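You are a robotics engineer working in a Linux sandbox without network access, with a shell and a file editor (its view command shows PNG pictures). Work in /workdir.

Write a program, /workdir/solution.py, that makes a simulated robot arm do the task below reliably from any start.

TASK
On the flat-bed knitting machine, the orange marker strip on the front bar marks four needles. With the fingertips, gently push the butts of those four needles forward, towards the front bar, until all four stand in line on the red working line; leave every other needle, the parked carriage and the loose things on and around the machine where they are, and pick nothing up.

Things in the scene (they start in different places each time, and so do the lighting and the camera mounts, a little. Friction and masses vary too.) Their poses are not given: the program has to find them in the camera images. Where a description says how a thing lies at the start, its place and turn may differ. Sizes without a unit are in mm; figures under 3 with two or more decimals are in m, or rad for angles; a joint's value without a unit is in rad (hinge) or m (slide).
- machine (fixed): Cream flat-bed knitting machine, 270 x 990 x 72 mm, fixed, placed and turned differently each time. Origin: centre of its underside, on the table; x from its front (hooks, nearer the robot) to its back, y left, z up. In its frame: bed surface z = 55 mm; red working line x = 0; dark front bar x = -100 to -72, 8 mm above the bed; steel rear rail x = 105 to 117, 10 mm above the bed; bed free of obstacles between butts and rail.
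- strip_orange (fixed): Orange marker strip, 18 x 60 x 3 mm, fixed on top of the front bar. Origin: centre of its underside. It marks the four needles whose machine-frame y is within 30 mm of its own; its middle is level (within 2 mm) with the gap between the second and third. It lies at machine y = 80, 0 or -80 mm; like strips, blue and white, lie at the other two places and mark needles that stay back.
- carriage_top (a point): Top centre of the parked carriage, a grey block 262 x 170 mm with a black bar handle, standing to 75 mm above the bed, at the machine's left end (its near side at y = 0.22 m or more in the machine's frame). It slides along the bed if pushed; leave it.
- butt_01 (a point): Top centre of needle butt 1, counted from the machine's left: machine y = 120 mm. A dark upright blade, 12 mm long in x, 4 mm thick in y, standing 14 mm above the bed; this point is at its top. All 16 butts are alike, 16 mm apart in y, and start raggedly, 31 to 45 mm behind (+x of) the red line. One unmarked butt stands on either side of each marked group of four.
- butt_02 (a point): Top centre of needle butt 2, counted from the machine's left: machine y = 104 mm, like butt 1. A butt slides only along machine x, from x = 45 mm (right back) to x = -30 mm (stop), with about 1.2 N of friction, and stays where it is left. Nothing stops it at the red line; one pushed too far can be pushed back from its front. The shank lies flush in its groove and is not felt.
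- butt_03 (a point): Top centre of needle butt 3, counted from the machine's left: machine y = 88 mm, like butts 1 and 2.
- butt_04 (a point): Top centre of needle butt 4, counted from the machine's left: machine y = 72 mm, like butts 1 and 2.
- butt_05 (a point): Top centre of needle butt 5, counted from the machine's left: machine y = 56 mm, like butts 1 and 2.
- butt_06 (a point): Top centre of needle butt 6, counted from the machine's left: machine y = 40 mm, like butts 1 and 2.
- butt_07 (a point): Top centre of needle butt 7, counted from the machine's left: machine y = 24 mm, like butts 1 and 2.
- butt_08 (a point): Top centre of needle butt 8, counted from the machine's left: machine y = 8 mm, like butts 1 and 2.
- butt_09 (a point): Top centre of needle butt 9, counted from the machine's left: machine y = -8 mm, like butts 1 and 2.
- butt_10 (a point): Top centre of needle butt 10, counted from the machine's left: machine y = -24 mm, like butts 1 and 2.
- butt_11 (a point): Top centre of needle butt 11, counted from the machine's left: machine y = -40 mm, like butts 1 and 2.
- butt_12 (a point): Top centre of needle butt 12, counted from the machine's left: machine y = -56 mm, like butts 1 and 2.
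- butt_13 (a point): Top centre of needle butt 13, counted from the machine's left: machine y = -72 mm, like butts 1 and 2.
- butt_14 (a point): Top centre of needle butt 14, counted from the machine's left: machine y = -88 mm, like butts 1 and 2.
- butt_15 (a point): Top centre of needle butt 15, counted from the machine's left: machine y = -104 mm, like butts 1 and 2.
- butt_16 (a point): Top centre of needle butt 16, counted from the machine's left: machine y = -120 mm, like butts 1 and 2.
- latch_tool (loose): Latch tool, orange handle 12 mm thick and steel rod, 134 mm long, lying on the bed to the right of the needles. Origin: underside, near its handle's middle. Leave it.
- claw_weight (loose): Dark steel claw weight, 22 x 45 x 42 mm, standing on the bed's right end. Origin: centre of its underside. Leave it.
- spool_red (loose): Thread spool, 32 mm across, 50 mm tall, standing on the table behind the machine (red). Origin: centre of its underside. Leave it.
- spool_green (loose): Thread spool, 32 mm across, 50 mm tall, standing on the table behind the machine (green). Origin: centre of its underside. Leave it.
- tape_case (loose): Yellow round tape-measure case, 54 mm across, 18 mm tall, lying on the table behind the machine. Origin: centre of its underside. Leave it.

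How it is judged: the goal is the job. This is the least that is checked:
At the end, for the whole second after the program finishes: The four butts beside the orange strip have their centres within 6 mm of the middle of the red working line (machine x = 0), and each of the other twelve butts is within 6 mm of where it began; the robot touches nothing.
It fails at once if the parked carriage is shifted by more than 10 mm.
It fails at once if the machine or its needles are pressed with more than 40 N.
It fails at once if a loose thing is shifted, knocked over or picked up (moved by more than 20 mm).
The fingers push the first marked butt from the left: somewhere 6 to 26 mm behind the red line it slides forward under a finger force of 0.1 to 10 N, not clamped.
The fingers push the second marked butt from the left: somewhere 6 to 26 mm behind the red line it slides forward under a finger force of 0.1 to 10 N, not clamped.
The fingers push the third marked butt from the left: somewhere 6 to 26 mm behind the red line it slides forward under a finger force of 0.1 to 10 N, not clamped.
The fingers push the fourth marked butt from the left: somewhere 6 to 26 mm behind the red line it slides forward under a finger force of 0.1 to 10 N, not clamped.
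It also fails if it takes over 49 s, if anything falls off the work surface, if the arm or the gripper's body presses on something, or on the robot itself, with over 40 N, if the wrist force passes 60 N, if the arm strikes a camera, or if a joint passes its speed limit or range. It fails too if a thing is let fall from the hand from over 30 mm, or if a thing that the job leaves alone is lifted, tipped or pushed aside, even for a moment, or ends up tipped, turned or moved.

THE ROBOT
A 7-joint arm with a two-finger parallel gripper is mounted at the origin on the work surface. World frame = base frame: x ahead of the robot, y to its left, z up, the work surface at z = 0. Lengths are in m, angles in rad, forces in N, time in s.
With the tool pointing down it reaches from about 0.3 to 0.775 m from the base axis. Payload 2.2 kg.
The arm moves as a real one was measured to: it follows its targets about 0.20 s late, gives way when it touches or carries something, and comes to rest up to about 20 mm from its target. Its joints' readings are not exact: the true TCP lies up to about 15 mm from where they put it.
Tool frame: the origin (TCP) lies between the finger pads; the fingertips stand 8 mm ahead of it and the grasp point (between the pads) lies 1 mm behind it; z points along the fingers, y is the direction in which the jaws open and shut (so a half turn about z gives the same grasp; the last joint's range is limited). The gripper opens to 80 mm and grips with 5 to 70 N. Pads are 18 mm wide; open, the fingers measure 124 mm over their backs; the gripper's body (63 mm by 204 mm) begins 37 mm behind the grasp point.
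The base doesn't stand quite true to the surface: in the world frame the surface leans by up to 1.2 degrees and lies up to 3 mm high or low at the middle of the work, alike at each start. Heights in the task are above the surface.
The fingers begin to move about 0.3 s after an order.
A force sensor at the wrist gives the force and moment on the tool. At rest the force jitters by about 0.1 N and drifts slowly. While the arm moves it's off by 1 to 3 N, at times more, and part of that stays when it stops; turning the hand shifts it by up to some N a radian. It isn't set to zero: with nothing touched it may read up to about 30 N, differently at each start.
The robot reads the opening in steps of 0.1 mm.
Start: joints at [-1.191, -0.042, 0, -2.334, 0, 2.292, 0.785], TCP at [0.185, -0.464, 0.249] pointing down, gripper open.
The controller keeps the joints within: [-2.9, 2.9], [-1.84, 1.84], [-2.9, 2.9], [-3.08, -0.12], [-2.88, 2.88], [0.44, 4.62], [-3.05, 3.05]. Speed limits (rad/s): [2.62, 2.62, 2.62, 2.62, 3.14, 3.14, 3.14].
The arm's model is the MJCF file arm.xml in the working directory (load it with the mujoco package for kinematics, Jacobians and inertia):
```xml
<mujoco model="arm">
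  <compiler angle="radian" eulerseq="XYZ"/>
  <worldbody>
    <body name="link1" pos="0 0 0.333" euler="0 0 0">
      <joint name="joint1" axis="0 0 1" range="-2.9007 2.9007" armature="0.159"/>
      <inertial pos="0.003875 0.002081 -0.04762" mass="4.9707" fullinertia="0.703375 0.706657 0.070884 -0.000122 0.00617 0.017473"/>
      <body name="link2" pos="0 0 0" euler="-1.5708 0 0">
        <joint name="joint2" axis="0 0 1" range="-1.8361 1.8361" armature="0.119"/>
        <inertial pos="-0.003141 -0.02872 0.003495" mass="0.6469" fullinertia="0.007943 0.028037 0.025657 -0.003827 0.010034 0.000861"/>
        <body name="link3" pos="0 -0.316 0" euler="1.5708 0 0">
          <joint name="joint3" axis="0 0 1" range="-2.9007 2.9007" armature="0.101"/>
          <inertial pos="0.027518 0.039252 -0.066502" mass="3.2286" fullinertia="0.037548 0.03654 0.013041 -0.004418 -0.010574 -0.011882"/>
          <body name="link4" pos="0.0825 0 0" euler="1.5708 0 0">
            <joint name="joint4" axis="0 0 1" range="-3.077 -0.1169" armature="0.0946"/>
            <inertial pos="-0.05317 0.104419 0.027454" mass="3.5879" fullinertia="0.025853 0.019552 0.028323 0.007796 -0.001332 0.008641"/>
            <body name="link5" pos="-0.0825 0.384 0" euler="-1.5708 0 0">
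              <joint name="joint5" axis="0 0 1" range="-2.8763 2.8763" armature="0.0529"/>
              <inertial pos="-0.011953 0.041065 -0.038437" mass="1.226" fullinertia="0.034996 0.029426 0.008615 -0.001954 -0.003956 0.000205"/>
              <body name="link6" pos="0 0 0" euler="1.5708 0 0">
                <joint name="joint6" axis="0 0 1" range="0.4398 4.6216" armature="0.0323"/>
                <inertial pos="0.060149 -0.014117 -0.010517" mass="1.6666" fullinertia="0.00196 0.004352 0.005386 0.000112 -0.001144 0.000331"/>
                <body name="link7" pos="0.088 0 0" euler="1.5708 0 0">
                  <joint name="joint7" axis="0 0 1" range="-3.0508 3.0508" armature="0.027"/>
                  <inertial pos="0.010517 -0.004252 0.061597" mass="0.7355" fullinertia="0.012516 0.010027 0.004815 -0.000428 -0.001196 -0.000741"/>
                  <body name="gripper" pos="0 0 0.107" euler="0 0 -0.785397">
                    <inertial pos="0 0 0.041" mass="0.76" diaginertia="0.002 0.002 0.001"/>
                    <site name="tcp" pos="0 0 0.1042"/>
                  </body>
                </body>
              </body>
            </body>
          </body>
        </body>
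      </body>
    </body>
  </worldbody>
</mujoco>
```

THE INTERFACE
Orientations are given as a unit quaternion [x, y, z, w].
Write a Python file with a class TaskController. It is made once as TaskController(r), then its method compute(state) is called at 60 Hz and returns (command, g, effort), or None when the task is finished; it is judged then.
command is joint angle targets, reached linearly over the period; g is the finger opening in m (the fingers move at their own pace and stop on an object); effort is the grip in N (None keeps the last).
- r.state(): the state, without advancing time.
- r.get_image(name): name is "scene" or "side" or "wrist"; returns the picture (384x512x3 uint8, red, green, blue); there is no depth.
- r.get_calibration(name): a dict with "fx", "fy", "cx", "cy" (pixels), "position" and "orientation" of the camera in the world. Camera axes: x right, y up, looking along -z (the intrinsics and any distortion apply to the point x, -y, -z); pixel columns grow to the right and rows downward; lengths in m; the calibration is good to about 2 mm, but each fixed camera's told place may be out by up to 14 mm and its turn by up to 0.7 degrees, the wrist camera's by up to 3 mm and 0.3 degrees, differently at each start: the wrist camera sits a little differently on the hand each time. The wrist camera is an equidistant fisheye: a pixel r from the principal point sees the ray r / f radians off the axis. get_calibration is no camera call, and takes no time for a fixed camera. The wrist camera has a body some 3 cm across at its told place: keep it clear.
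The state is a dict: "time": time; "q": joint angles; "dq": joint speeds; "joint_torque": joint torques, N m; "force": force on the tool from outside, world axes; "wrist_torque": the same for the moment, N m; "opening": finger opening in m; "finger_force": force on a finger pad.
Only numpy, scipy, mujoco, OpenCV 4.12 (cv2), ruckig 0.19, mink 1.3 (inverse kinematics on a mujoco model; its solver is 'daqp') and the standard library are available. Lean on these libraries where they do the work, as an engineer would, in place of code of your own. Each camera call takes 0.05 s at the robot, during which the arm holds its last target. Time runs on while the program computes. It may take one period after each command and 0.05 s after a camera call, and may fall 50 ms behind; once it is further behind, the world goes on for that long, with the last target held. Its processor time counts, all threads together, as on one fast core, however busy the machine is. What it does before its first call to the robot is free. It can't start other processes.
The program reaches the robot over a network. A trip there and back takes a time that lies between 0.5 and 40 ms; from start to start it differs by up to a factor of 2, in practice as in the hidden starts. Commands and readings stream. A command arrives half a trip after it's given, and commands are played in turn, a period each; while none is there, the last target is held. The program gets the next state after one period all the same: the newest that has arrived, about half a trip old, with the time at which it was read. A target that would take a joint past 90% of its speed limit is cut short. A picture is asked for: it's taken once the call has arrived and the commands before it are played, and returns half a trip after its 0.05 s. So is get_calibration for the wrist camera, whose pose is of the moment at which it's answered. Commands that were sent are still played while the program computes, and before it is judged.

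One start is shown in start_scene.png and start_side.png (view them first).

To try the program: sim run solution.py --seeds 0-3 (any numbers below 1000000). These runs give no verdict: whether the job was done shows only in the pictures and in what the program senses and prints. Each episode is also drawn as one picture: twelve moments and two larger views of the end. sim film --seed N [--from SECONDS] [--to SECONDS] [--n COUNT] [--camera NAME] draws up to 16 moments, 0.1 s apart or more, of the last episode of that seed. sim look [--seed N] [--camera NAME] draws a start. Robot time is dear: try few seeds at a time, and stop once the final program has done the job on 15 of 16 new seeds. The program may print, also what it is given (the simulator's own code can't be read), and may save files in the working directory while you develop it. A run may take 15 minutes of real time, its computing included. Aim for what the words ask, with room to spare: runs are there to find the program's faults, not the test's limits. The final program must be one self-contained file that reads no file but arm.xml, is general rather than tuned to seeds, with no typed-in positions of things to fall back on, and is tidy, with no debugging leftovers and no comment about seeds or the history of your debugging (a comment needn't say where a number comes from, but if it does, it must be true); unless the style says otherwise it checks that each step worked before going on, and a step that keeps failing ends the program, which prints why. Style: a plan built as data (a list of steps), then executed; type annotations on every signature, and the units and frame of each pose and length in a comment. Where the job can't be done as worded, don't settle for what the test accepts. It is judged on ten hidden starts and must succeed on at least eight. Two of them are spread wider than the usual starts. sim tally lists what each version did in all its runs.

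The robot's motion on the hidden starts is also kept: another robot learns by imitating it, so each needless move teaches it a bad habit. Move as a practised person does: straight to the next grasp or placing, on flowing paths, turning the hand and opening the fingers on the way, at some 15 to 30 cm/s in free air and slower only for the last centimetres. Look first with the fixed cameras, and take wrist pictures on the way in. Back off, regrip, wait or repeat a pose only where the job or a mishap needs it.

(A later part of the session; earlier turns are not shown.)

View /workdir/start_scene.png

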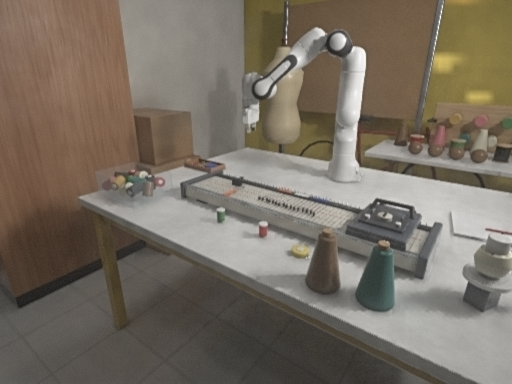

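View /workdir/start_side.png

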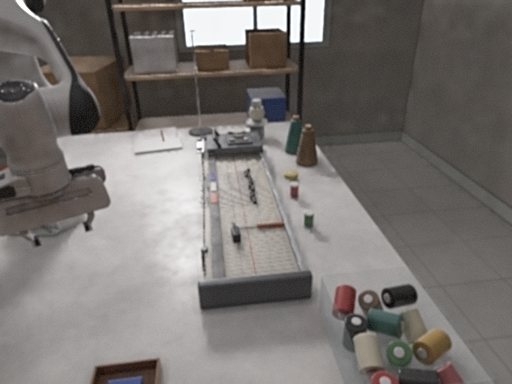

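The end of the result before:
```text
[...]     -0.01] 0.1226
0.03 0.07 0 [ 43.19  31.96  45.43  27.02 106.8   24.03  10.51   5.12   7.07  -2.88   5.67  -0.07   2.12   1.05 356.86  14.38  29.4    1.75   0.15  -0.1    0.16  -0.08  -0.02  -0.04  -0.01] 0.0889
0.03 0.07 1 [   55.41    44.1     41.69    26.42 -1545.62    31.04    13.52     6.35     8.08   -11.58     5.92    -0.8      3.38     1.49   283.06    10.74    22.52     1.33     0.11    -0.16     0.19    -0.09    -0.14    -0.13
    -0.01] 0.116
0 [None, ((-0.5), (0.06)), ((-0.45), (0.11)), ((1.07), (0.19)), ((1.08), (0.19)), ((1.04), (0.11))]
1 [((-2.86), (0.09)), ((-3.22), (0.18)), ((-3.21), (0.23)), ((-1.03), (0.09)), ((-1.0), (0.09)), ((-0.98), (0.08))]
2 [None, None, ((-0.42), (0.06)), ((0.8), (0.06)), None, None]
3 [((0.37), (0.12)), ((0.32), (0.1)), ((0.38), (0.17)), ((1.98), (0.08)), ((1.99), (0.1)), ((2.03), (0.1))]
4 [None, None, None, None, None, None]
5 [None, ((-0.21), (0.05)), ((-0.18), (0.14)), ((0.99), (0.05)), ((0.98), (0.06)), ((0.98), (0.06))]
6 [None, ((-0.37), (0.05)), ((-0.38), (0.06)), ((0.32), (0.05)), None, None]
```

```bash
cd /workdir; cat > a4.py <<'E'
import pickle,glob,numpy as np,cv2
rows=[]
for f in sorted(glob.glob('data/e*.pkl')):
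    log,pics,*_=pickle.load(open(f,'rb'))
    z=lambda w,x:cv2.resize(np.clip((w[260:320,x:x+100]/255.)**.7*255,0,255).astype('u1'),None,fx=8,fy=8,interpolation=cv2.INTER_NEAREST)
    rows.append(np.hstack([z(pics[2][1],140),z(pics[0][1],270)]))
    c=pics[0][3]
    Rm=np.array([[ 0.001,-0.9453,-0.3263],[1,0.0007,0.0009],[-0.0006,-0.3263,0.9453]]);pm=np.array([0.0701,0.0238,-0.0842])
    for i,y0 in((2,0),(0,.04),(0,-.04)):
        Y,Z=np.meshgrid(np.arange(-.02,.02,.0001)+y0,np.arange(-.014,.014,.0001))
        p=(np.stack([Y*0+.009,Y,Z],-1)-pm)@Rm;r=np.hypot(p[...,0],p[...,1]);k=np.arctan2(r,p[...,2])/r*c['fx']
        g=cv2.remap(pics[i][1].mean(2).astype('f4'),(p[...,0]*k+c['cx']).astype('f4'),(p[...,1]*k+c['cy']).astype('f4'),1)
        from scipy.signal import find_peaks;from scipy.ndimage import gaussian_filter1d as G
        d=G(g[100:190].mean(0),2.5,order=1);k=find_peaks(abs(d),.8)[0];print(i,y0,'y',(Y[0,k]*1e3).round(1),d[k].round(1))
        sl=slice(240,270) if y0>=0 else slice(130,160)
        d=G(g[:,sl].mean(1),4,order=1);k=find_peaks(abs(d),.6)[0];print('    z',(Z[k,0]*1e3).round(1),d[k].round(1))
cv2.imwrite('m.png',np.vstack(rows)[...,::-1])
E
python a4.py
```

View /workdir/m.png

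```text
2 0 y [-17.  -13.8  -6.2  -4.    2.3   3.8  10.2  10.8  11.8  16.9  18.6  19.6] [ 1.5 -1.4 -4.9  1.9 -2.3  1.8 -2.4 -2.3  7.3  3.  -7.7  3. ]
    z [-12.9 -11.8  -5.7  -4.4   0.6  12.4  13.5] [ 2.8 -0.7  0.7 -0.8  8.3 -3.1  1.2]
0 0.04 y [41.3 50.9 55.5] [-3.2  2.4  2.2]
    z [-13.4   1. ] [-1.1  6.4]
0 -0.04 y [-49.8 -44.8 -33.9 -32.5] [-3.6 -2.3  1.   1.9]
    z [-12.8   1. ] [-0.6  5.8]
2 0 y [-19.6 -17.3 -16.1 -14.4  -9.5  -7.   -1.    0.8   7.5   8.7  13.4  14.3
  15.9  17.2] [ 1.3 -0.9 -1.8  6.  -8.7  1.5 -2.4  2.2 -2.5 13.1 -4.6  1.  -5.2  4.9]
    z [-12.1 -11.    1.8   3.5   4.5] [ 4.5 -3.4  7.1 -3.8  2.7]
0 0.04 y [37.9 38.9 48.  52.7] [-6.5  1.   3.7  3.4]
    z [-11.9   2. ] [0.9 5.9]
0 -0.04 y [-48.9 -47.7 -37.8 -35.8 -34.4 -33.9] [-0.9 -2.7  1.1  1.4  2.2  2.1]
    z [-13.5 -11.9   1.6] [-1.   2.   5.1]
```

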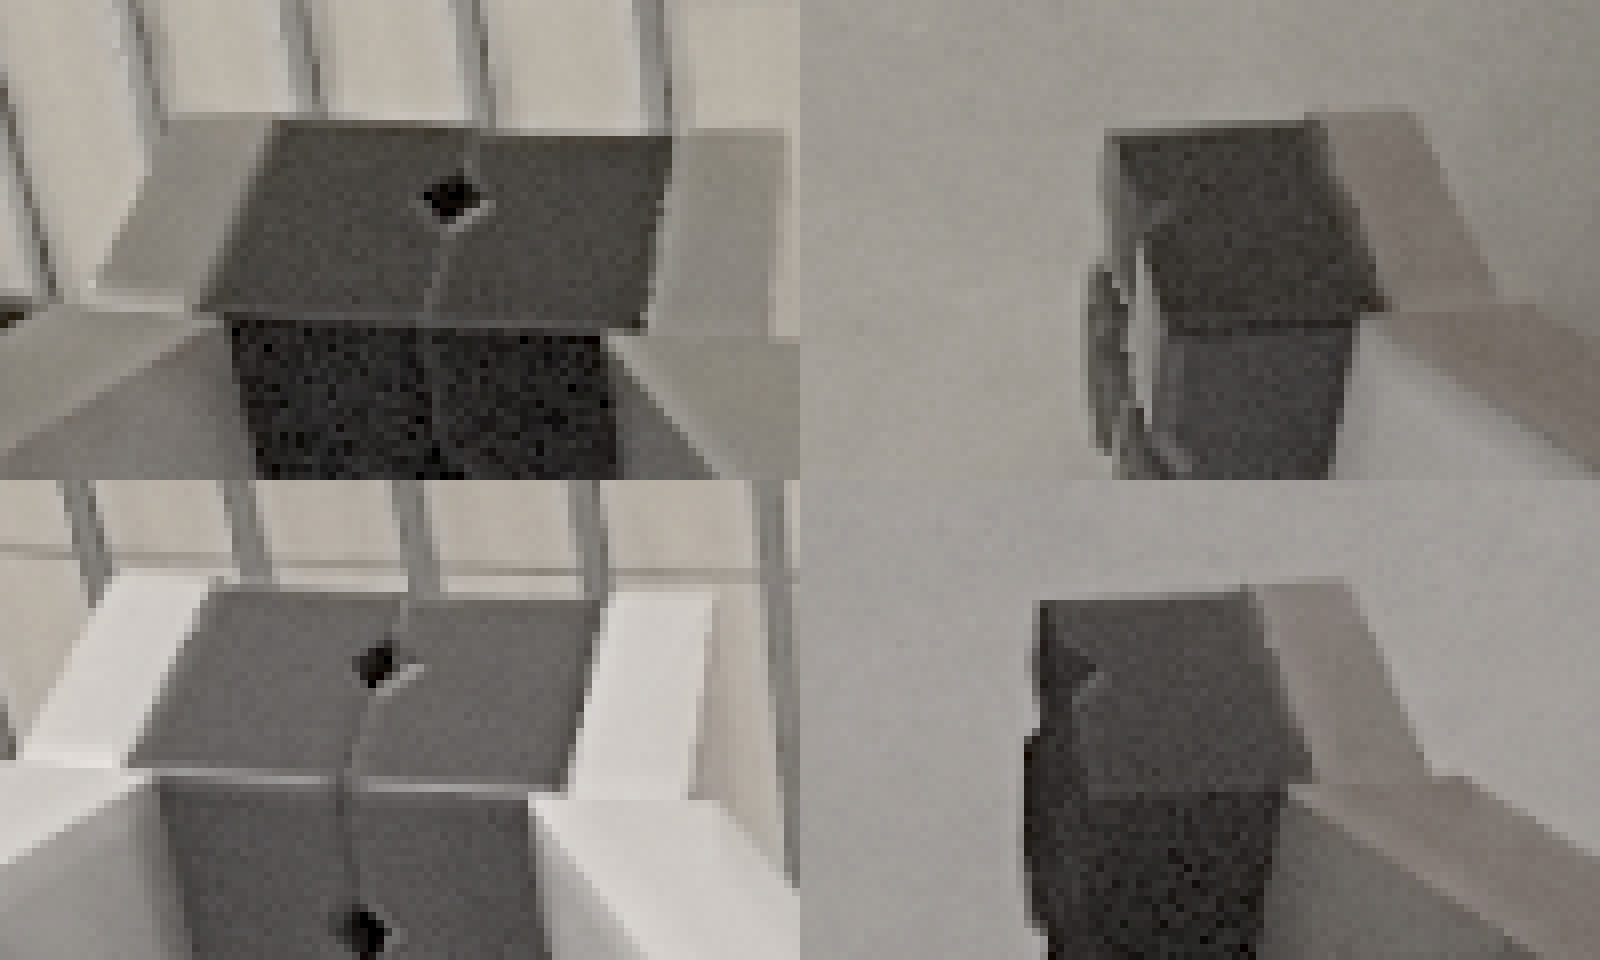

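```bash
cd /workdir; cat > a4.py <<'E'
import pickle,glob,numpy as np,cv2
rows=[]
for f in sorted(glob.glob('data/e*.pkl')):
    log,pics,*_=pickle.load(open(f,'rb'))
    c=pics[0][3]
    Rm=np.array([[ 0.001,-0.9453,-0.3263],[1,0.0007,0.0009],[-0.0006,-0.3263,0.9453]]);pm=np.array([0.0701,0.0238,-0.0842])
    r_=[]
    for i,y0 in((0,-.04),(2,0),(0,.04)):
        Y,X=np.meshgrid(np.arange(-.025,.025,.0001)+y0,np.arange(.02,-.03,-.0001))
        p=(np.stack([X,Y,X*0+.008],-1)-pm)@Rm;r=np.hypot(p[...,0],p[...,1]);k=np.arctan2(r,p[...,2])/r*c['fx']
        g=cv2.remap(pics[i][1],(p[...,0]*k+c['cx']).astype('f4'),(p[...,1]*k+c['cy']).astype('f4'),2)
        g=((g/255.)**.6*255).astype('u1');g[::50,::5]=(255,0,0);g[::5,::50]=(255,0,0)
        r_.append(g)
    rows.append(np.hstack(r_))
cv2.imwrite('m.png',np.vstack(rows)[...,::-1])
E
python a4.py
```

View /workdir/m.png

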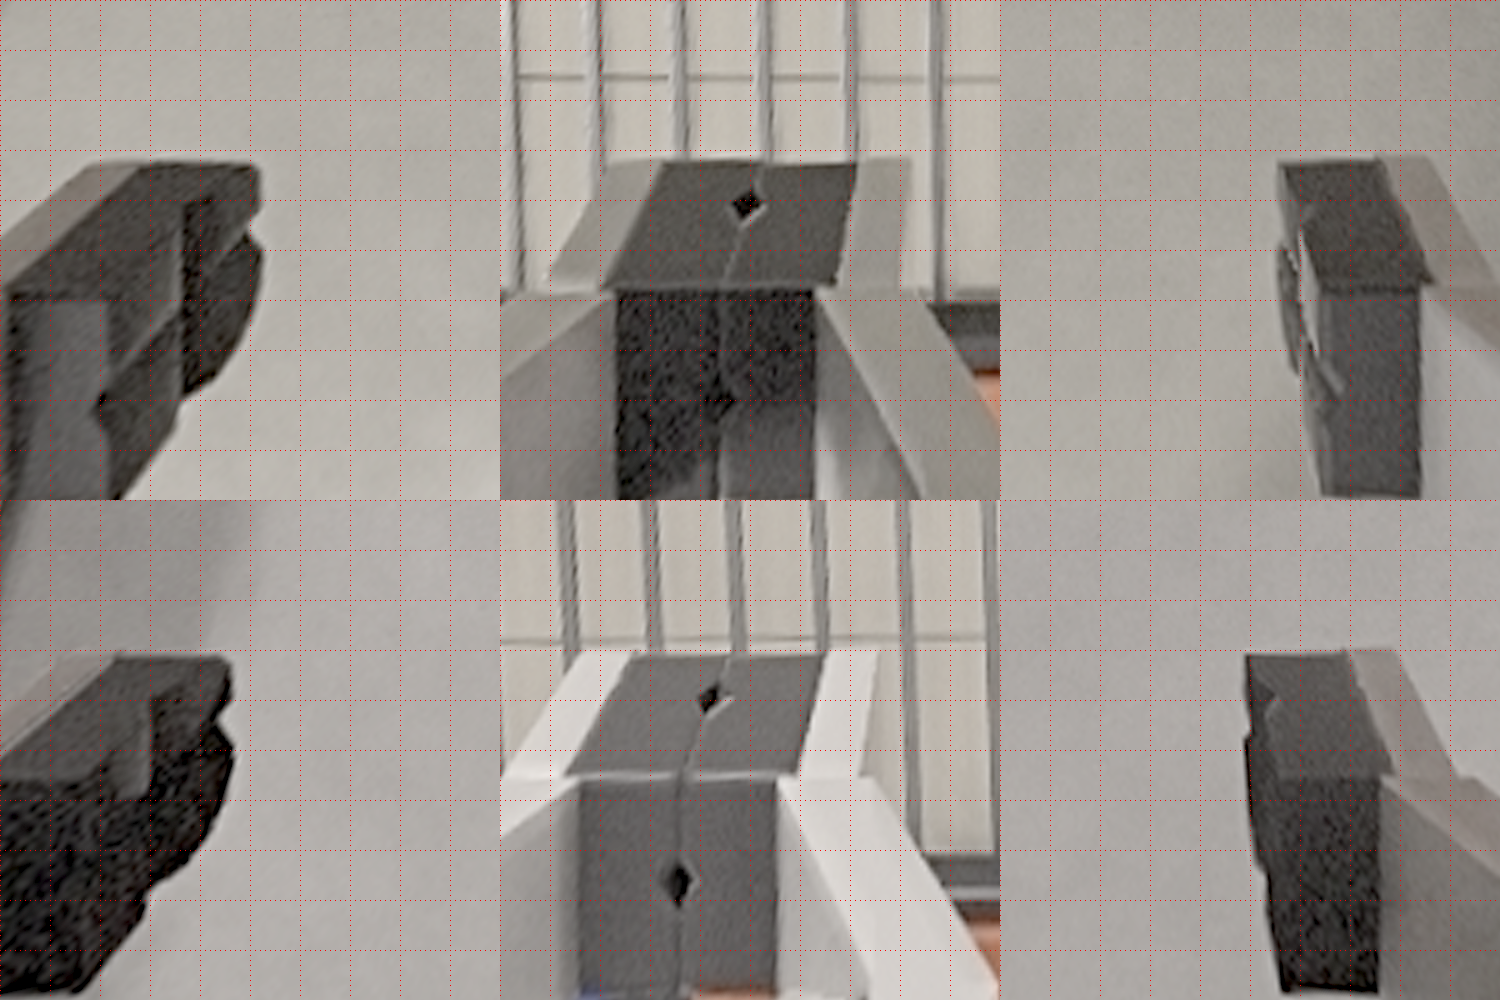

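```bash
cd /workdir; cat > solution.py <<'E'
"""Push the four needle butts beside the orange strip forward to the red working line.

The shut fingertips span two butts, so the job is two strokes. The fixed cameras give the way in;
wrist pictures of the strip, the red line and the needle grooves steer the rest.

Lengths are in m, angles in rad, forces in N, torques in N m and times in s. Frames:
  world   the robot's base frame, as the joint readings give it.
  bed     the machine's axes (x back, y left, z up), with the origin on the bed's surface, on the
          red line, midway between the second and third marked needle.
  tool    origin at the TCP, z along the fingers, y along the jaws.
  camera  x right, y down, z along the line of sight.
A pose is a 4x4 matrix; a_from_b takes points from frame b to frame a.
"""
from dataclasses import dataclass, replace
from itertools import permutations
from typing import Any, Iterator, NamedTuple, Optional

import cv2
import mink
import mujoco
import numpy as np
import ruckig
from numpy.typing import ArrayLike
from scipy.interpolate import BSpline
from scipy.ndimage import gaussian_filter1d
from scipy.optimize import least_squares
from scipy.spatial.transform import Rotation

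cv2.setNumThreads(1)

Array = np.ndarray
Motion = Iterator[Array]  # joint targets (rad), one for each period
PERIOD = 1 / 60  # s

# The machine (m, bed frame unless noted).
BED_HEIGHT = 0.055  # above the table
PITCH = 0.016
BUTT_HALF_LENGTH = 0.006
BUTT_HEIGHT = 0.014
BUTT_TRAVEL = (-0.030, 0.045)  # x of a butt's centre at its two stops
BUTT_START_X = 0.038  # middle of the ragged row
MARKED_Y = PITCH * np.array([-1.5, -0.5, 0.5, 1.5])  # right to left
NEIGHBOUR_Y = PITCH * np.array([-2.5, 2.5])
STRIP_TOP = np.array([-0.086, 0.0, 0.011])  # centre of the orange strip's top face
STRIP_SIZE = np.array([0.018, 0.060])
STRIP_SLOTS = (0.08, 0.0, -0.08)  # y from the machine's middle

# The hand (m, tool frame).
FINGERTIP_Z = 0.008
PAD_HALF_WIDTH = 0.009  # along x
PAD_FACE_X = 0.0085  # the pad's dark face towards the wrist camera
PAD_FACE_WIDTH = 0.009  # along y
PAD_FACE_END_Z = 0.0034  # where the rounded tip curves out of sight
# Outline of the shut fingers and the gripper's body in a wrist picture (pixels), with a margin.
HAND_OUTLINE = np.array([(0, 306), (80, 312), (142, 262), (242, 262), (284, 340), (400, 334),
                         (511, 308), (511, 383), (0, 383)], np.int32)

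# The strokes (m, bed frame; the point that is steered lies between the fingertips).
REACH = PAD_HALF_WIDTH + BUTT_HALF_LENGTH  # from that point to the centre of a butt it pushes
RUN_UP = 0.009  # gap between fingers and butt before a stroke
PUSH_Z = 0.0055
CLEAR_Z = 0.045
VIEW_Z = 0.095  # from here the camera sees past the fingers to the red line
LANE_TOLERANCE = 0.003  # sideways and in height, at the start of a stroke
END_TOLERANCE = 0.0015  # along the stroke, at its end
FREE_TOLERANCE = 0.02
BUTT_TOLERANCE = 0.004
TRAVEL_SPEED, NEAR_SPEED, PUSH_SPEED = 0.28, 0.15, 0.05  # m/s
FORCE_LIMIT = 12.0  # N, change at the wrist that counts as a mishap
ATTEMPTS = 3
LAST_ATTEMPT_TIME = 32.0  # s


class StepFailed(Exception):
    """A step's check did not hold."""


# ---------------------------------------------------------------------------------------- the plan

@dataclass(frozen=True)
class Step:
    """One flowing move of the fingertips, and what must hold at its end."""
    name: str
    path: tuple[tuple[float, float, float], ...]  # spline control points, the goal last (m, bed)
    speed: float  # m/s
    landing_speed: Optional[float] = None  # m/s over the last centimetres
    looks: tuple[float, ...] = ()  # path still to go (m) at each wrist picture
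    tolerance: tuple[float, float, float] = (FREE_TOLERANCE,) * 3  # about the goal (m, bed)
    inspect: bool = False  # check the butts in a picture taken at the goal


IN_LANE = (RUN_UP / 2, LANE_TOLERANCE, LANE_TOLERANCE)  # m, bed frame
ON_LINE = (END_TOLERANCE, LANE_TOLERANCE, LANE_TOLERANCE)  # m, bed frame


def push_step(side: float, y: float) -> Step:
    """Push the pair about y (m, bed) to the line, from behind (side 1) or from the front (-1)."""
    return Step("push a pair to the line", ((side * REACH, y, PUSH_Z),), PUSH_SPEED,
                looks=(0.020,) if side > 0 else (), tolerance=ON_LINE)


def lift_step(x: float, y: float) -> Step:
    """Rise by way of x, y (m, bed) to where the butts are in view, and check them."""
    return Step("lift off and inspect", ((x, y, BUTT_HEIGHT), (x, y, CLEAR_Z), (0.005, y, VIEW_Z)),
                NEAR_SPEED, inspect=True)


def main_plan() -> list[Step]:
    """Come in over the strip, push the right pair, swing round to the left pair, push it, lift."""
    back = BUTT_TRAVEL[1] + REACH + RUN_UP  # m, bed x
    right, left = -PITCH, PITCH  # m, bed y
    return [
        Step("reach behind the right pair",
             ((-0.14, right - 0.06, 0.15), (0.0, right, 0.11), (back, right, 0.075),
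              (back, right, CLEAR_Z), (back, right, PUSH_Z)),
             TRAVEL_SPEED, landing_speed=0.07, looks=(0.21, 0.11, 0.045), tolerance=IN_LANE),
        push_step(1, right),
        Step("swing behind the left pair",
             ((back - 0.010, right, PUSH_Z + 0.002), (back + 0.005, right, PUSH_Z + 0.002),
              (back + 0.005, left, PUSH_Z), (back, left, PUSH_Z)),
             NEAR_SPEED, landing_speed=0.06, tolerance=IN_LANE),
        push_step(1, left),
        lift_step(REACH + RUN_UP, left),
    ]


def touch_up_plan(butt_x: Array) -> list[Step]:
    """Strokes for those marked butts, now at butt_x (m, bed), that stand off the line."""
    plan: list[Step] = []
    way_out: tuple[tuple[float, float, float], ...] = ()  # m, bed frame
    for y, pair in zip((-PITCH, PITCH), butt_x.reshape(2, 2)):
        for side in (-1, 1):
            miss = np.max(side * pair)
            if miss > BUTT_TOLERANCE:
                x = side * (miss + REACH + RUN_UP)
                way_in = ((x, y, CLEAR_Z), (x, y, 2 * BUTT_HEIGHT), (x, y, PUSH_Z))
                plan += [Step("reach a stray butt", way_out + way_in, NEAR_SPEED,
                              landing_speed=0.06, tolerance=IN_LANE), push_step(side, y)]
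                x = side * (REACH + RUN_UP)
                way_out = ((x, y, BUTT_HEIGHT), (x, y, CLEAR_Z))
    return plan + [lift_step(*way_out[0][:2])]


def survey_plan(tip: Array) -> list[Step]:
    """After a mishap: rise from tip (m, bed) to a view of strip and butts, and check them."""
    above = (tip[0], tip[1], max(tip[2], VIEW_Z))
    return [Step("rise and inspect", (above, above, (-0.03, 0.0, 0.12)), NEAR_SPEED, inspect=True)]


# ---------------------------------------------------------------------------------------- geometry

def pose(rotation: Rotation, position: ArrayLike) -> Array:
    matrix = np.eye(4)
    matrix[:3, :3], matrix[:3, 3] = rotation.as_matrix(), position
    return matrix


def transform(a_from_b: Array, points: ArrayLike) -> Array:
    return np.asarray(points) @ a_from_b[:3, :3].T + a_from_b[:3, 3]


def heading(a_from_b: Array) -> float:
    """Direction of b's x axis about a's z axis (rad)."""
    return float(np.arctan2(a_from_b[1, 0], a_from_b[0, 0]))


def xyz(x: ArrayLike, y: ArrayLike, z: ArrayLike) -> Array:
    """Points from coordinates that broadcast against each other."""
    return np.stack(np.broadcast_arrays(x, y, z), axis=-1)


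def world_from_camera(calibration: dict[str, Any]) -> Array:
    flip = Rotation.from_euler("x", np.pi)
    return pose(Rotation.from_quat(calibration["orientation"]) * flip, calibration["position"])


# ------------------------------------------------------------------------------------------ vision

@dataclass(frozen=True)
class View:
    """A picture, with its camera's pose in the frame in which points are asked for."""
    image: Array  # float32 red, green, blue; NaN where hidden
    calibration: dict[str, Any]
    camera: Array  # frame_from_camera (m)
    fisheye: bool = True

    def colours(self, points: Array) -> Array:
        """The colours seen at points (m); NaN outside the picture."""
        x, y, z = transform(np.linalg.inv(self.camera), points).astype(np.float32).reshape(
            len(points), -1, 3).transpose(2, 0, 1)
        radius = np.hypot(x, y) + 1e-9
        scale = np.arctan2(radius, z) / radius if self.fisheye else 1 / z
        fx, fy, cx, cy = (float(self.calibration[key]) for key in ("fx", "fy", "cx", "cy"))
        return cv2.remap(self.image, fx * scale * x + cx, fy * scale * y + cy, cv2.INTER_LINEAR,
                         borderValue=(np.nan,) * 3).reshape(points.shape)

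    def brightness(self, points: Array) -> Array:
        """Logarithmic, so that contrasts are alike in light and shade."""
        return np.log(self.colours(points).mean(axis=-1) + 10)

    def redness(self, points: Array) -> Array:
        colours = self.colours(points)
        return (colours[..., 0] - colours[..., 1]) / (colours[..., 0] + colours[..., 1] + 10)


class Marks(NamedTuple):
    """Spots in a wrist picture of which one coordinate is known."""
    seen: Array  # (n, 3) where the present camera pose puts them (m, bed)
    axis: int  # 0 for x, 1 for y
    true: ArrayLike  # what that coordinate really is (m, bed)


def spot_machine(view: View) -> tuple[Array, float]:
    """The orange strip (m, world) and the machine's heading (rad) in one fixed camera's view.

    Searches a plan of the table for an orange and a blue strip beside the dark row of butts."""
    cell, size = 0.004, 200  # m and cells: the table within the arm's reach
    centre = np.array([0.53, 0.0, BED_HEIGHT + STRIP_TOP[2]])  # m, world
    ticks = (np.arange(size) - size / 2) * cell
    colours = np.nan_to_num(view.colours(centre + xyz(ticks, ticks[:, None], 0)), nan=128)
    red, green, blue = cv2.split(np.log(colours + 20))
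    plan = cv2.merge([red - (green + blue) / 2, blue - (red + green) / 2, -(red + green + blue) / 3])

    def at(layer: Array, x: float, y: float) -> Array:
        """The layer's value x, y (m, machine axes) away from each cell."""
        return np.roll(layer, (-round(y / cell), -round(x / cell)), (0, 1))

    def ridge(layer: Array) -> Array:
        return np.maximum(layer - np.maximum(at(layer, 0.024, 0), at(layer, -0.024, 0)), 0)

    matches = []
    for degrees in range(-36, 37, 3):
        turn = cv2.getRotationMatrix2D((size / 2, size / 2), degrees, 1)
        turned = cv2.blur(cv2.warpAffine(plan, turn, (size, size), borderMode=cv2.BORDER_REPLICATE), (3, 13))
        orange, blue, dark = map(ridge, cv2.split(turned))
        row = at(cv2.blur(np.sqrt(dark), (1, 51)), BUTT_START_X - STRIP_TOP[0], 0)
        row = np.square(np.square(row))
        for orange_y, blue_y in permutations(STRIP_SLOTS, 2):
            _, score, _, (i, j) = cv2.minMaxLoc(row * at(orange, 0, orange_y) * at(blue, 0, blue_y))
            matches.append((score ** 0.25, np.radians(degrees), ticks[i], ticks[j] + orange_y))
    score, angle, x, y = max(matches)
    if score < 0.05:
        raise StepFailed("no strips beside a row of butts")
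    return centre + Rotation.from_euler("z", angle).apply([x, y, 0]), angle


def locate_bed(views: list[View]) -> Array:
    """A rough world_from_bed (m) from the fixed cameras, the most trusted of them first."""
    sightings = []
    for view in views:
        try:
            sightings.append((*spot_machine(view), view.camera[:3, 3]))
        except StepFailed:
            continue
    if not sightings:
        raise StepFailed("neither fixed camera shows the marker strips")
    agreeing = [s for s in sightings if np.linalg.norm(s[0] - sightings[0][0]) < 0.10]
    # The strip lies nearest to the lines of sight and, weakly, to its nominal height.
    weights = [np.diag([0, 0, 0.1])]
    for strip, _, eye in agreeing:
        sight = (strip - eye) / np.linalg.norm(strip - eye)
        weights.append(np.eye(3) - np.outer(sight, sight))
    pulls = [weight @ s[0] for weight, s in zip(weights, agreeing[:1] + agreeing)]
    strip = np.linalg.solve(sum(weights), sum(pulls))
    turn = Rotation.from_euler("z", np.mean([s[1] for s in agreeing]))
    x, y, _ = strip - turn.apply(STRIP_TOP)
    return pose(turn, (x, y, BED_HEIGHT))


def mount_error(views: list[tuple[View, float]]) -> Array:
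    """How far the wrist camera sits from its told place (m, tool), from the dark pads' edges.

    Takes views in the tool frame, each with its finger opening (m)."""
    shift = np.zeros(3)  # of the pads, as seen (m, tool)
    for span, step in ((0.0045, 0.00075), (0.0008, 0.0002)):
        ticks = np.arange(-span, span + step / 2, step)
        shifts = shift + xyz(ticks[:, None, None], ticks[:, None], ticks).reshape(-1, 1, 3)
        contrast = np.zeros(len(shifts))
        for view, opening in views:
            for side in (-1, 1):
                back = xyz(PAD_FACE_X, side * (opening / 2 + PAD_FACE_WIDTH), np.linspace(-0.008, 0.001, 6))
                end = xyz(PAD_FACE_X, side * (opening / 2 + np.linspace(0.002, 0.007, 4)), PAD_FACE_END_Z)
                for edge, outward in ((back, (0, side * 0.0005, 0)), (end, (0, 0, 0.0009))):
                    rise = view.brightness(shifts + edge + outward) - view.brightness(shifts + edge - outward)
                    contrast += np.tanh(rise / 0.6).sum(axis=1)
        shift = shifts[np.argmax(contrast), 0]
    return -shift


def strip_and_line(view: View) -> list[Marks]:
    """The orange strip and the red line, in a view whose pose (bed) may be some centimetres out."""
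    cell = 0.001  # m
    points = xyz(np.arange(-0.16, 0.07, cell), np.arange(-0.13, 0.13, cell)[:, None], STRIP_TOP[2])
    reddish = (view.redness(points) > 0.11).astype(np.uint8)
    broad = cv2.morphologyEx(reddish, cv2.MORPH_OPEN, np.ones((9, 9), np.uint8))
    for contour in cv2.findContours(broad, cv2.RETR_EXTERNAL, cv2.CHAIN_APPROX_SIMPLE)[0]:
        middle, size, _ = cv2.minAreaRect(contour)
        if np.all(np.abs(np.sort(size) * cell - STRIP_SIZE) < (0.007, 0.009)):
            strip = points[0, 0] + np.append(middle, 0) * cell
            break
    else:
        raise StepFailed("the wrist camera does not see the whole orange strip")
    thin = points[reddish > cv2.dilate(broad, np.ones((9, 9), np.uint8))]
    line = thin[np.abs(thin[:, 0] - strip[0] + STRIP_TOP[0]) < 0.03][::4]
    if len(line) < 15:
        raise StepFailed("the wrist camera does not see the red line")
    eye = view.camera[:3, 3]
    line = eye + (line - eye) * eye[2] / (eye[2] - STRIP_TOP[2])
    strips = np.tile(strip, (20, 1))  # weighs about as much as the line
    return [Marks(strips, 0, STRIP_TOP[0]), Marks(strips, 1, 0.0), Marks(line, 0, 0.0)]


def peaks(profiles: Array, offsets: Array, least: float) -> tuple[Array, Array]:
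    """Which rows of profiles, sampled at offsets (m), peak above least, and at what offset (m)."""
    smooth = gaussian_filter1d(np.nan_to_num(profiles), 2, axis=1)
    top = smooth.argmax(axis=1)
    found = (np.isfinite(profiles).all(axis=1) & (smooth.max(axis=1) > least)
             & (top > 0) & (top < len(offsets) - 1))
    before, peak, after = (smooth[found, top[found] + k] for k in (-1, 0, 1))
    fraction = (before - after) / (2 * (before - 2 * peak + after))
    return found, offsets[top[found]] + fraction * (offsets[1] - offsets[0])


def grooves_and_line(view: View, lanes: int) -> list[Marks]:
    """Spots on the grooves and the red line, for so many lanes to either side of the camera."""
    offsets = np.arange(-0.007, 0.0071, 0.0005)  # m, across the groove or the line
    along = np.linspace(-0.003, 0.003, 5)[:, None]  # m
    gap_y = PITCH * (round(view.camera[1, 3] / PITCH) + np.arange(-lanes, lanes + 1))
    free_x = np.array([-0.048, -0.038, -0.020, 0.014, 0.068, 0.078, 0.088])  # m, bed
    grooves = xyz(free_x[:, None], gap_y[1:] - PITCH / 2, 0).reshape(-1, 3)
    shade = view.brightness(grooves[:, None, None] + xyz(along, offsets, 0)).mean(axis=1)
    on_groove, dy = peaks(np.abs(shade - np.median(shade, axis=1, keepdims=True)), offsets, 0.05)
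    line = xyz(0, gap_y, 0)
    red = view.redness(line[:, None, None] + xyz(offsets, along, 0)).mean(axis=1)
    on_line, dx = peaks(red - np.median(red, axis=1, keepdims=True), offsets, 0.06)
    return [Marks(grooves[on_groove] + xyz(0, dy, 0), 1, grooves[on_groove, 1]),
            Marks(line[on_line] + xyz(dx, 0, 0), 0, 0.0)]


def fit_camera(view: View, marks: list[Marks], tilt_doubt: float) -> tuple[View, list[Array]]:
    """Move the view's camera (bed) so that the marks fit; also gives their remaining errors (m).

    tilt_doubt (rad) is how far the camera's present tilt may be out."""
    noise = 0.0004  # m, of a mark
    doubt = np.array([0.02, 0.02, 0.02, tilt_doubt, tilt_doubt, 0.05])  # m and rad, bed axes
    eye = view.camera[:3, 3]

    def errors(change: Array) -> list[Array]:
        turn, new_eye = Rotation.from_rotvec(change[3:]).as_matrix(), eye + change[:3]
        result = []
        for seen, axis, true in marks:
            rays = (seen - eye) @ turn.T
            result.append(new_eye[axis] + rays[:, axis] * (seen[:, 2] - new_eye[2]) / rays[:, 2] - true)
        return result

    change = least_squares(lambda c: np.append(np.concatenate(errors(c)) / noise, c / doubt), np.zeros(6),
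                           x_scale=doubt, loss="soft_l1", ftol=1e-3, max_nfev=25).x
    turn = Rotation.from_rotvec(change[3:]) * Rotation.from_matrix(view.camera[:3, :3])
    return replace(view, camera=pose(turn, eye + change[:3])), errors(change)


def register(view: View, rough: bool) -> View:
    """The wrist view with its camera's pose (bed) measured; rough if the lanes are not yet known."""
    if rough:
        view, _ = fit_camera(view, strip_and_line(view), 0.002)
    for lanes in (5, 9):
        view, (grooves, line) = fit_camera(view, grooves_and_line(view, lanes), 0.01)
    fitting = np.abs(grooves) < 0.001
    if fitting.sum() < max(25, 0.6 * len(grooves)) or np.sum(np.abs(line) < 0.001) < 4:
        raise StepFailed("the grooves and the red line do not fit the wrist picture")
    return view


def find_butts(view: View, lane_y: Array) -> Array:
    """x (m, bed) of the butt in each lane at lane_y (m, bed), seen from behind and above.

    A butt's top is dark all over, with lighter bed ahead of it and on the side away from the camera."""
    x = np.arange(BUTT_TRAVEL[0] - 0.003, BUTT_TRAVEL[1] + 0.003, 0.00025)
    tops = xyz(x, lane_y[:, None], BUTT_HEIGHT)[:, :, None, None]
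    along = np.linspace(-0.9, 0.9, 7)[:, None] * BUTT_HALF_LENGTH
    top = view.brightness(tops + xyz(along, [-0.0013, 0, 0.0013], 0)).max(axis=3).mean(axis=2)
    beside = view.brightness(tops + xyz(along, [-0.003, 0.003], 0)).max(axis=3).mean(axis=2)
    ahead = view.brightness(tops + xyz(-BUTT_HALF_LENGTH - np.array([[0.0007], [0.002]]),
                                       [-0.0017, 0, 0.0017], 0)).max(axis=3).mean(axis=2)
    contrast = np.nan_to_num((ahead + beside) / 2 - top)
    if contrast.max(axis=1).min() < 0.15:
        raise StepFailed("a butt cannot be made out in the wrist picture")
    return x[contrast.argmax(axis=1)]


# ------------------------------------------------------------------------------------------ motion

class Path:
    """A clamped B-spline over control points (m, bed), walked by its length."""

    def __init__(self, points: Array) -> None:
        degree = min(3, len(points) - 1)
        knots = np.r_[np.zeros(degree), np.linspace(0, 1, len(points) - degree + 1), np.ones(degree)]
        self.spline = BSpline(knots, points, degree)
        self.samples = np.linspace(0, 1, 1000)
        chords = np.linalg.norm(np.diff(self.spline(self.samples), axis=0), axis=1)
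        self.distances = np.r_[0, np.cumsum(chords)]  # m
        self.length = float(self.distances[-1])  # m

    def at(self, distance: float) -> Array:
        """The point (m, bed) so far (m) along the path."""
        return self.spline(np.interp(distance, self.distances, self.samples))


class Arm:
    """Turns a wanted fingertip motion into joint targets that make up for lag, sag and friction."""

    # The arm behaves as springs and dampers in the joints plus others on the flange. The figures
    # are fitted to its logged motion, or estimates for joints 3 and 5, which hardly move here.
    JOINT_SPRING = np.diag([40.0, 30, 50, 25, 35, 25, 10])  # N m/rad
    JOINT_DAMPER = np.diag([5.5, 7, 5, 5.8, 3, 2.4, 1.4])  # N m s/rad
    FLANGE_SPRING = np.diag([400.0] * 3 + [15.0] * 3)  # N/m, N m/rad
    FLANGE_DAMPER = np.diag([36.0] * 3 + [1.9] * 3)  # N s/m, N m s/rad
    FRICTION = np.array([0.78, 1.1, 0.0, 0.82, 0.0, 0.59, 0.35])  # N m, of the joints in use
    SAG = np.array([0.27, -2.15, 0.18, 1.2, 0.0, 0.4, 0.0])  # N m
    DELAY = 0.09  # s, from giving a target to reading its first effect
    USED = [0, 1, 3, 5, 6]  # the joints that move a tool which points down
    GAIN, INTEGRAL_GAIN = 0.7, 3.5  # 1 and 1/s
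    INTEGRAL_LIMIT = 0.03  # rad

    def __init__(self) -> None:
        self.model = mujoco.MjModel.from_xml_path("arm.xml")
        self.wanted = mink.Configuration(self.model)
        self.probe = mink.Configuration(self.model)
        self.tool_task = mink.FrameTask("tcp", "site", position_cost=1.0, orientation_cost=1.0)
        self.elbow_task = mink.PostureTask(self.model, cost=np.array([0, 0, 0.1, 0, 0, 0, 0]))
        self.elbow_task.set_target(np.zeros(7))
        self.history: list[Array] = []  # time (s) and wanted joints (rad)
        self.velocity = np.zeros(7)  # rad/s, wanted
        self.acceleration = np.zeros(7)  # rad/s^2, wanted
        self.sliding = np.zeros(7)  # share of each joint's friction that is made up for
        self.integral = np.zeros(7)  # rad

    def world_from_tool(self, q: Array) -> Array:
        self.probe.update(q)
        return self.probe.get_transform_frame_to_world("tcp", "site").as_matrix()

    def fingertip(self, q: Array) -> Array:
        """The point between the fingertips (m, world) at joints q (rad)."""
        return transform(self.world_from_tool(q), (0, 0, FINGERTIP_Z))

    def target(self, tip: Array, yaw: float, state: dict[str, Any], elapsed: float) -> Array:
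        """Joint targets (rad) for the fingertips at tip (m, world), pointing down and turned by
        yaw (rad, world), elapsed s after the last call."""
        if not self.history:
            self.wanted.update(state["q"])
            self.solve(tip, yaw)
        before = self.wanted.q
        q = self.solve(tip, yaw)
        velocity = (q - before) / elapsed
        self.acceleration += 0.4 * ((velocity - self.velocity) / elapsed - self.acceleration)
        self.velocity = velocity
        self.history = self.history[-20:] + [np.r_[state["time"], q]]
        return q + self.feedforward() + self.feedback(state)

    def solve(self, tip: Array, yaw: float) -> Array:
        """Joints (rad) for the fingertips at tip (m, world), turned by yaw (rad, world)."""
        self.tool_task.set_target(mink.SE3.from_rotation_and_translation(
            mink.SO3.from_rpy_radians(np.pi, 0, yaw), tip + (0, 0, FINGERTIP_Z)))
        for _ in range(2):
            change = mink.solve_ik(self.wanted, [self.tool_task, self.elbow_task], 1.0, "daqp", 1e-6)
            self.wanted.integrate_inplace(change, 1.0)
        return self.wanted.q

    def feedforward(self) -> Array:
        """The lead (rad) at which the springs give the torque that the wanted motion takes."""
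        data = self.wanted.data
        mujoco.mj_forward(self.model, data)
        flange, inertial = np.zeros((6, 7)), np.zeros(7)
        mujoco.mj_jacBody(self.model, data, flange[:3], flange[3:], self.model.body("gripper").id)
        mujoco.mj_mulM(self.model, data, inertial, self.acceleration)
        spring = self.JOINT_SPRING + flange.T @ self.FLANGE_SPRING @ flange
        damper = self.JOINT_DAMPER + flange.T @ self.FLANGE_DAMPER @ flange
        self.sliding += 0.4 * (np.tanh(self.velocity / 0.01) - self.sliding)
        return np.linalg.solve(spring, inertial + damper @ self.velocity + self.FRICTION * self.sliding + self.SAG)

    def feedback(self, state: dict[str, Any]) -> Array:
        """A correction (rad) of the tool's remaining error, made by the joints in use."""
        times, *joints = np.transpose(self.history)
        due = np.array([np.interp(state["time"] - self.DELAY, times, joint) for joint in joints])
        jacobian = np.diag([1, 1, 1, 0.05, 0.05, 0.05]) @ self.wanted.get_frame_jacobian("tcp", "site")
        error = np.zeros(7)
        error[self.USED] = np.linalg.lstsq(jacobian[:, self.USED], jacobian @ (due - state["q"]), rcond=None)[0]
        self.integral = np.clip(self.integral + self.INTEGRAL_GAIN * PERIOD * error,
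                                -self.INTEGRAL_LIMIT, self.INTEGRAL_LIMIT)
        return self.GAIN * error + self.integral


# --------------------------------------------------------------------------------------- execution

class TaskController:
    """Finds the machine, then carries out the plan step by step."""

    ACCELERATION, JERK = 0.5, 4.0  # m/s^2 and m/s^3, along a path
    LANDING = 0.035  # m, the last stretch of a path
    SETTLE_TIME = 1.5  # s, the longest wait for the fingertips to reach a goal
    EXPOSURE_AGE = 0.05  # s, of a picture when the state that follows it is read

    def __init__(self, r: Any) -> None:
        self.robot = r
        self.arm = Arm()
        self.state: dict[str, Any] = {}
        self.world_from_bed = np.eye(4)  # m, the best estimate
        self.eased_beds = [np.eye(4)] * 3  # the same, smoothed in stages; the last steers the arm
        self.lanes_known = False
        self.open_hand: Optional[tuple[View, float]] = None  # view (tool) and opening (m)
        self.wrist_calibration: dict[str, Any] = {}
        self.tool_from_camera = np.eye(4)  # m
        self.view: Optional[View] = None  # the latest wrist picture (bed)
        self.tip = np.zeros(3)  # wanted place of the fingertips (m, bed)
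        self.yaw = 0.0  # wanted turn of the hand (rad, bed)
        self.command_time = 0.0  # s
        self.free_force = np.zeros(3)  # the wrist's reading with nothing touched (N, world)
        self.neighbour_x: Optional[Array] = None  # before the strokes (m, bed)
        self.stray_x: Optional[Array] = None  # the marked butts at a failed inspection (m, bed)
        self.motion = self.run()

    def compute(self, state: dict[str, Any]) -> Optional[tuple[Array, float, float]]:
        """Joint targets (rad), finger opening (m) and grip (N): the fingers shut on the way in."""
        self.state = state
        command = next(self.motion, None)
        return None if command is None else (command, 0.0, 20.0)

    def run(self) -> Motion:
        try:
            self.look_around()
        except StepFailed as failure:
            print(f"Stopped before moving: {failure}.")
            return
        plan = main_plan()
        for attempt in range(ATTEMPTS + 1):
            try:
                for step in plan:
                    yield from self.execute(step)
                return
            except StepFailed as failure:
                print(f"Step '{step.name}' failed: {failure}.")
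            if self.state["time"] > LAST_ATTEMPT_TIME:
                break
            plan = survey_plan(self.tip) if self.stray_x is None else touch_up_plan(self.stray_x)
            self.stray_x = None
        if self.tip[2] < CLEAR_Z:
            yield from self.move(Step("get clear", ((*self.tip[:2], VIEW_Z),), NEAR_SPEED))
        print("Giving up: the job is not done.")

    def execute(self, step: Step) -> Motion:
        yield from self.move(step)
        deadline = self.state["time"] + self.SETTLE_TIME
        while np.any(np.abs(self.measured_tip() - self.tip) > step.tolerance):
            self.check_force()
            if self.state["time"] > deadline:
                raise StepFailed(f"the fingertips stay {np.round(1e3 * (self.measured_tip() - self.tip), 1)} mm off")
            yield self.command(PERIOD)
        if step.inspect:
            self.inspect()

    def move(self, step: Step) -> Motion:
        """Follow the step's path, squaring the hand to the bed on the way; brake at a mishap."""
        path = Path(np.array([self.tip, *step.path]))
        rising = step.path[-1][2] > CLEAR_Z
        first_yaw, looks, mishap = self.yaw, list(step.looks), None
        timer, now, then = ruckig.Ruckig(1, PERIOD), ruckig.InputParameter(1), ruckig.OutputParameter(1)
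        now.current_position, now.target_position = [0.0], [path.length]
        now.max_velocity, now.max_acceleration, now.max_jerk = [step.speed], [self.ACCELERATION], [self.JERK]
        result, periods = ruckig.Result.Working, 1
        while result == ruckig.Result.Working:
            to_go, speed = path.length - now.current_position[0], now.current_velocity[0]
            if step.landing_speed and speed ** 2 - step.landing_speed ** 2 > 2 * self.ACCELERATION * (to_go - self.LANDING):
                now.max_velocity = [step.landing_speed]
            try:
                if not rising:
                    self.check_force()
                if looks and to_go <= looks[0]:
                    looks.pop(0)
                    self.look()
                    periods = int(np.clip(round((self.state["time"] - self.command_time) / PERIOD), 1, 6))
            except StepFailed as failure:
                mishap, looks = failure, []
                now.control_interface = ruckig.ControlInterface.Velocity
            for _ in range(periods):
                result = timer.update(now, then)
                then.pass_to_input(now)
            self.tip = path.at(now.current_position[0])
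            turned = min(1.0, now.current_position[0] / (0.65 * path.length + 1e-9))
            self.yaw = first_yaw * (1 + np.cos(np.pi * turned)) / 2
            yield self.command(periods * PERIOD)
            periods = 1
        if mishap:
            raise mishap

    def command(self, elapsed: float) -> Array:
        """Joint targets (rad) for the wanted tip and yaw, elapsed s after the last ones."""
        world_from_bed = self.world_from_bed
        for stage, eased in enumerate(self.eased_beds):
            world_from_bed = self.eased_beds[stage] = eased + 0.2 * (world_from_bed - eased)
        self.command_time = self.state["time"]
        return self.arm.target(transform(world_from_bed, self.tip), heading(world_from_bed) + self.yaw,
                               self.state, elapsed)

    def measured_tip(self) -> Array:
        """Where the fingertips are (m, bed)."""
        return transform(np.linalg.inv(self.world_from_bed), self.arm.fingertip(self.state["q"]))

    def check_force(self) -> None:
        change = self.state["force"] - self.free_force
        if np.linalg.norm(change) > FORCE_LIMIT:
            raise StepFailed(f"the fingers meet {np.linalg.norm(change):.0f} N")
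        if self.tip[2] > 2 * BUTT_HEIGHT:
            self.free_force = self.free_force + 0.1 * change

    def look_around(self) -> None:
        """Before moving: find the machine with the fixed cameras and picture the open fingers."""
        views = []
        for name in ("side", "scene"):
            calibration = self.robot.get_calibration(name)
            views.append(View(self.robot.get_image(name).astype(np.float32), calibration,
                              world_from_camera(calibration), fisheye=False))
        self.world_from_bed = locate_bed(views)
        self.eased_beds = [self.world_from_bed] * 3
        world_from_tool = self.arm.world_from_tool(self.state["q"])
        self.wrist_calibration = self.robot.get_calibration("wrist")
        self.tool_from_camera = np.linalg.inv(world_from_tool) @ world_from_camera(self.wrist_calibration)
        image = self.robot.get_image("wrist").astype(np.float32)
        self.state = self.robot.state()
        self.open_hand = View(image, self.wrist_calibration, self.tool_from_camera), self.state["opening"]
        self.tip = self.measured_tip()
        self.yaw = heading(world_from_tool) - heading(self.world_from_bed)
        self.free_force = self.state["force"]

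    def look(self) -> None:
        """Take a wrist picture and correct the bed's pose by it."""
        before = self.state
        image = self.robot.get_image("wrist").astype(np.float32)
        after = self.state = self.robot.state()
        share = max(0.0, 1 - self.EXPOSURE_AGE / max(after["time"] - before["time"], PERIOD))
        world_from_tool = self.arm.world_from_tool(before["q"] + share * (after["q"] - before["q"]))
        if self.open_hand:
            shut_hand = View(image, self.wrist_calibration, self.tool_from_camera), after["opening"]
            self.tool_from_camera[:3, 3] += mount_error([self.open_hand, shut_hand])
            self.open_hand = None
        cv2.fillPoly(image, [HAND_OUTLINE], (np.nan,) * 3)
        camera = world_from_tool @ self.tool_from_camera
        guess = View(image, self.wrist_calibration, np.linalg.inv(self.world_from_bed) @ camera)
        self.view = register(guess, rough=not self.lanes_known)
        self.world_from_bed = camera @ np.linalg.inv(self.view.camera)
        if not self.lanes_known:
            self.neighbour_x = find_butts(self.view, NEIGHBOUR_Y)
            self.lanes_known = True

    def inspect(self) -> None:
        """Check that the marked butts stand on the line, and report on their neighbours."""
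        self.look()
        marked_x = find_butts(self.view, MARKED_Y)
        report = f"the marked butts stand {np.round(1e3 * marked_x, 1)} mm from the line"
        if np.abs(marked_x).max() > BUTT_TOLERANCE:
            self.stray_x = marked_x
            raise StepFailed(report)
        moved = np.abs(find_butts(self.view, NEIGHBOUR_Y) - self.neighbour_x).max()
        verdict = "Done" if moved <= BUTT_TOLERANCE else "Not done cleanly"
        print(f"{verdict}: {report}; their neighbours are within {1e3 * moved:.1f} mm of where they began.")
E
cat > t_vis.py <<'E'
import pickle,glob,time
from solution import *
np.set_printoptions(precision=2,suppress=True,linewidth=220)
arm=Arm()
for f in sorted(glob.glob('data/e*.pkl')):
    log,pics,fixed,*_=pickle.load(open(f,'rb'))
    t=time.process_time()
    W=locate_bed([View(im.astype('f4'),c,world_from_camera(c),False) for im,c in fixed[::-1]]);print(W[:3,3]*1e3,heading(W),time.process_time()-t)
    cal=pics[0][3];M=np.linalg.inv(arm.world_from_tool(pics[0][0]['q']))@world_from_camera(cal)
    for k in (3,2,1):
        t=time.process_time();e=mount_error([(View(pics[i][1].astype('f4'),cal,M),pics[i][2]['opening']) for i in(0,k)]);print('mount',e*1e3,time.process_time()-t)
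    M[:3,3]+=e
    for i,p in enumerate(pics[1:]):
        im=p[1].astype('f4');cv2.fillPoly(im,[HAND_OUTLINE],(np.nan,)*3)
        C=arm.world_from_tool(p[2]['q'])@M;t=time.process_time()
        v=register(View(im,cal,np.linalg.inv(W)@C),i==0);t=time.process_time()-t;W=C@np.linalg.inv(v.camera)
        _,(g,l)=fit_camera(v,grooves_and_line(v,9),.01)
        print(W[:3,3]*1e3,Rotation.from_matrix(W[:3,:3]).as_euler('xyz',degrees=True),len(g),len(l),'%.2f %.2f t=%.3f'%(np.median(abs(g))*1e3,np.median(abs(l))*1e3,t),end=' ')
        try:print(find_butts(v,PITCH*(np.arange(-5,5)+.5))*1e3)
        except StepFailed as e:print(e)
E
python t_vis.py
```

```text
[571.59 -94.77  55.  ] -0.15707963267948966 0.10979812900000008
mount [ 1.5  -2.25 -0.2 ] 0.03399419600000009
mount [ 1.5  -2.25 -0.4 ] 0.030441200000000057
mount [ 1.5  -2.25  0.  ] 0.03130609799999995
Traceback (most recent call last):
  File "/workdir/t_vis.py", line 16, in <module>
    v=register(View(im,cal,np.linalg.inv(W)@C),i==0);t=time.process_time()-t;W=C@np.linalg.inv(v.camera)
  File "/workdir/solution.py", line 365, in register
    view, _ = fit_camera(view, strip_and_line(view), 0.002)
                               ~~~~~~~~~~~~~~^^^^^^
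  File "/workdir/solution.py", line 302, in strip_and_line
    raise StepFailed("the wrist camera does not see the whole orange strip")
solution.StepFailed: the wrist camera does not see the whole orange strip
```

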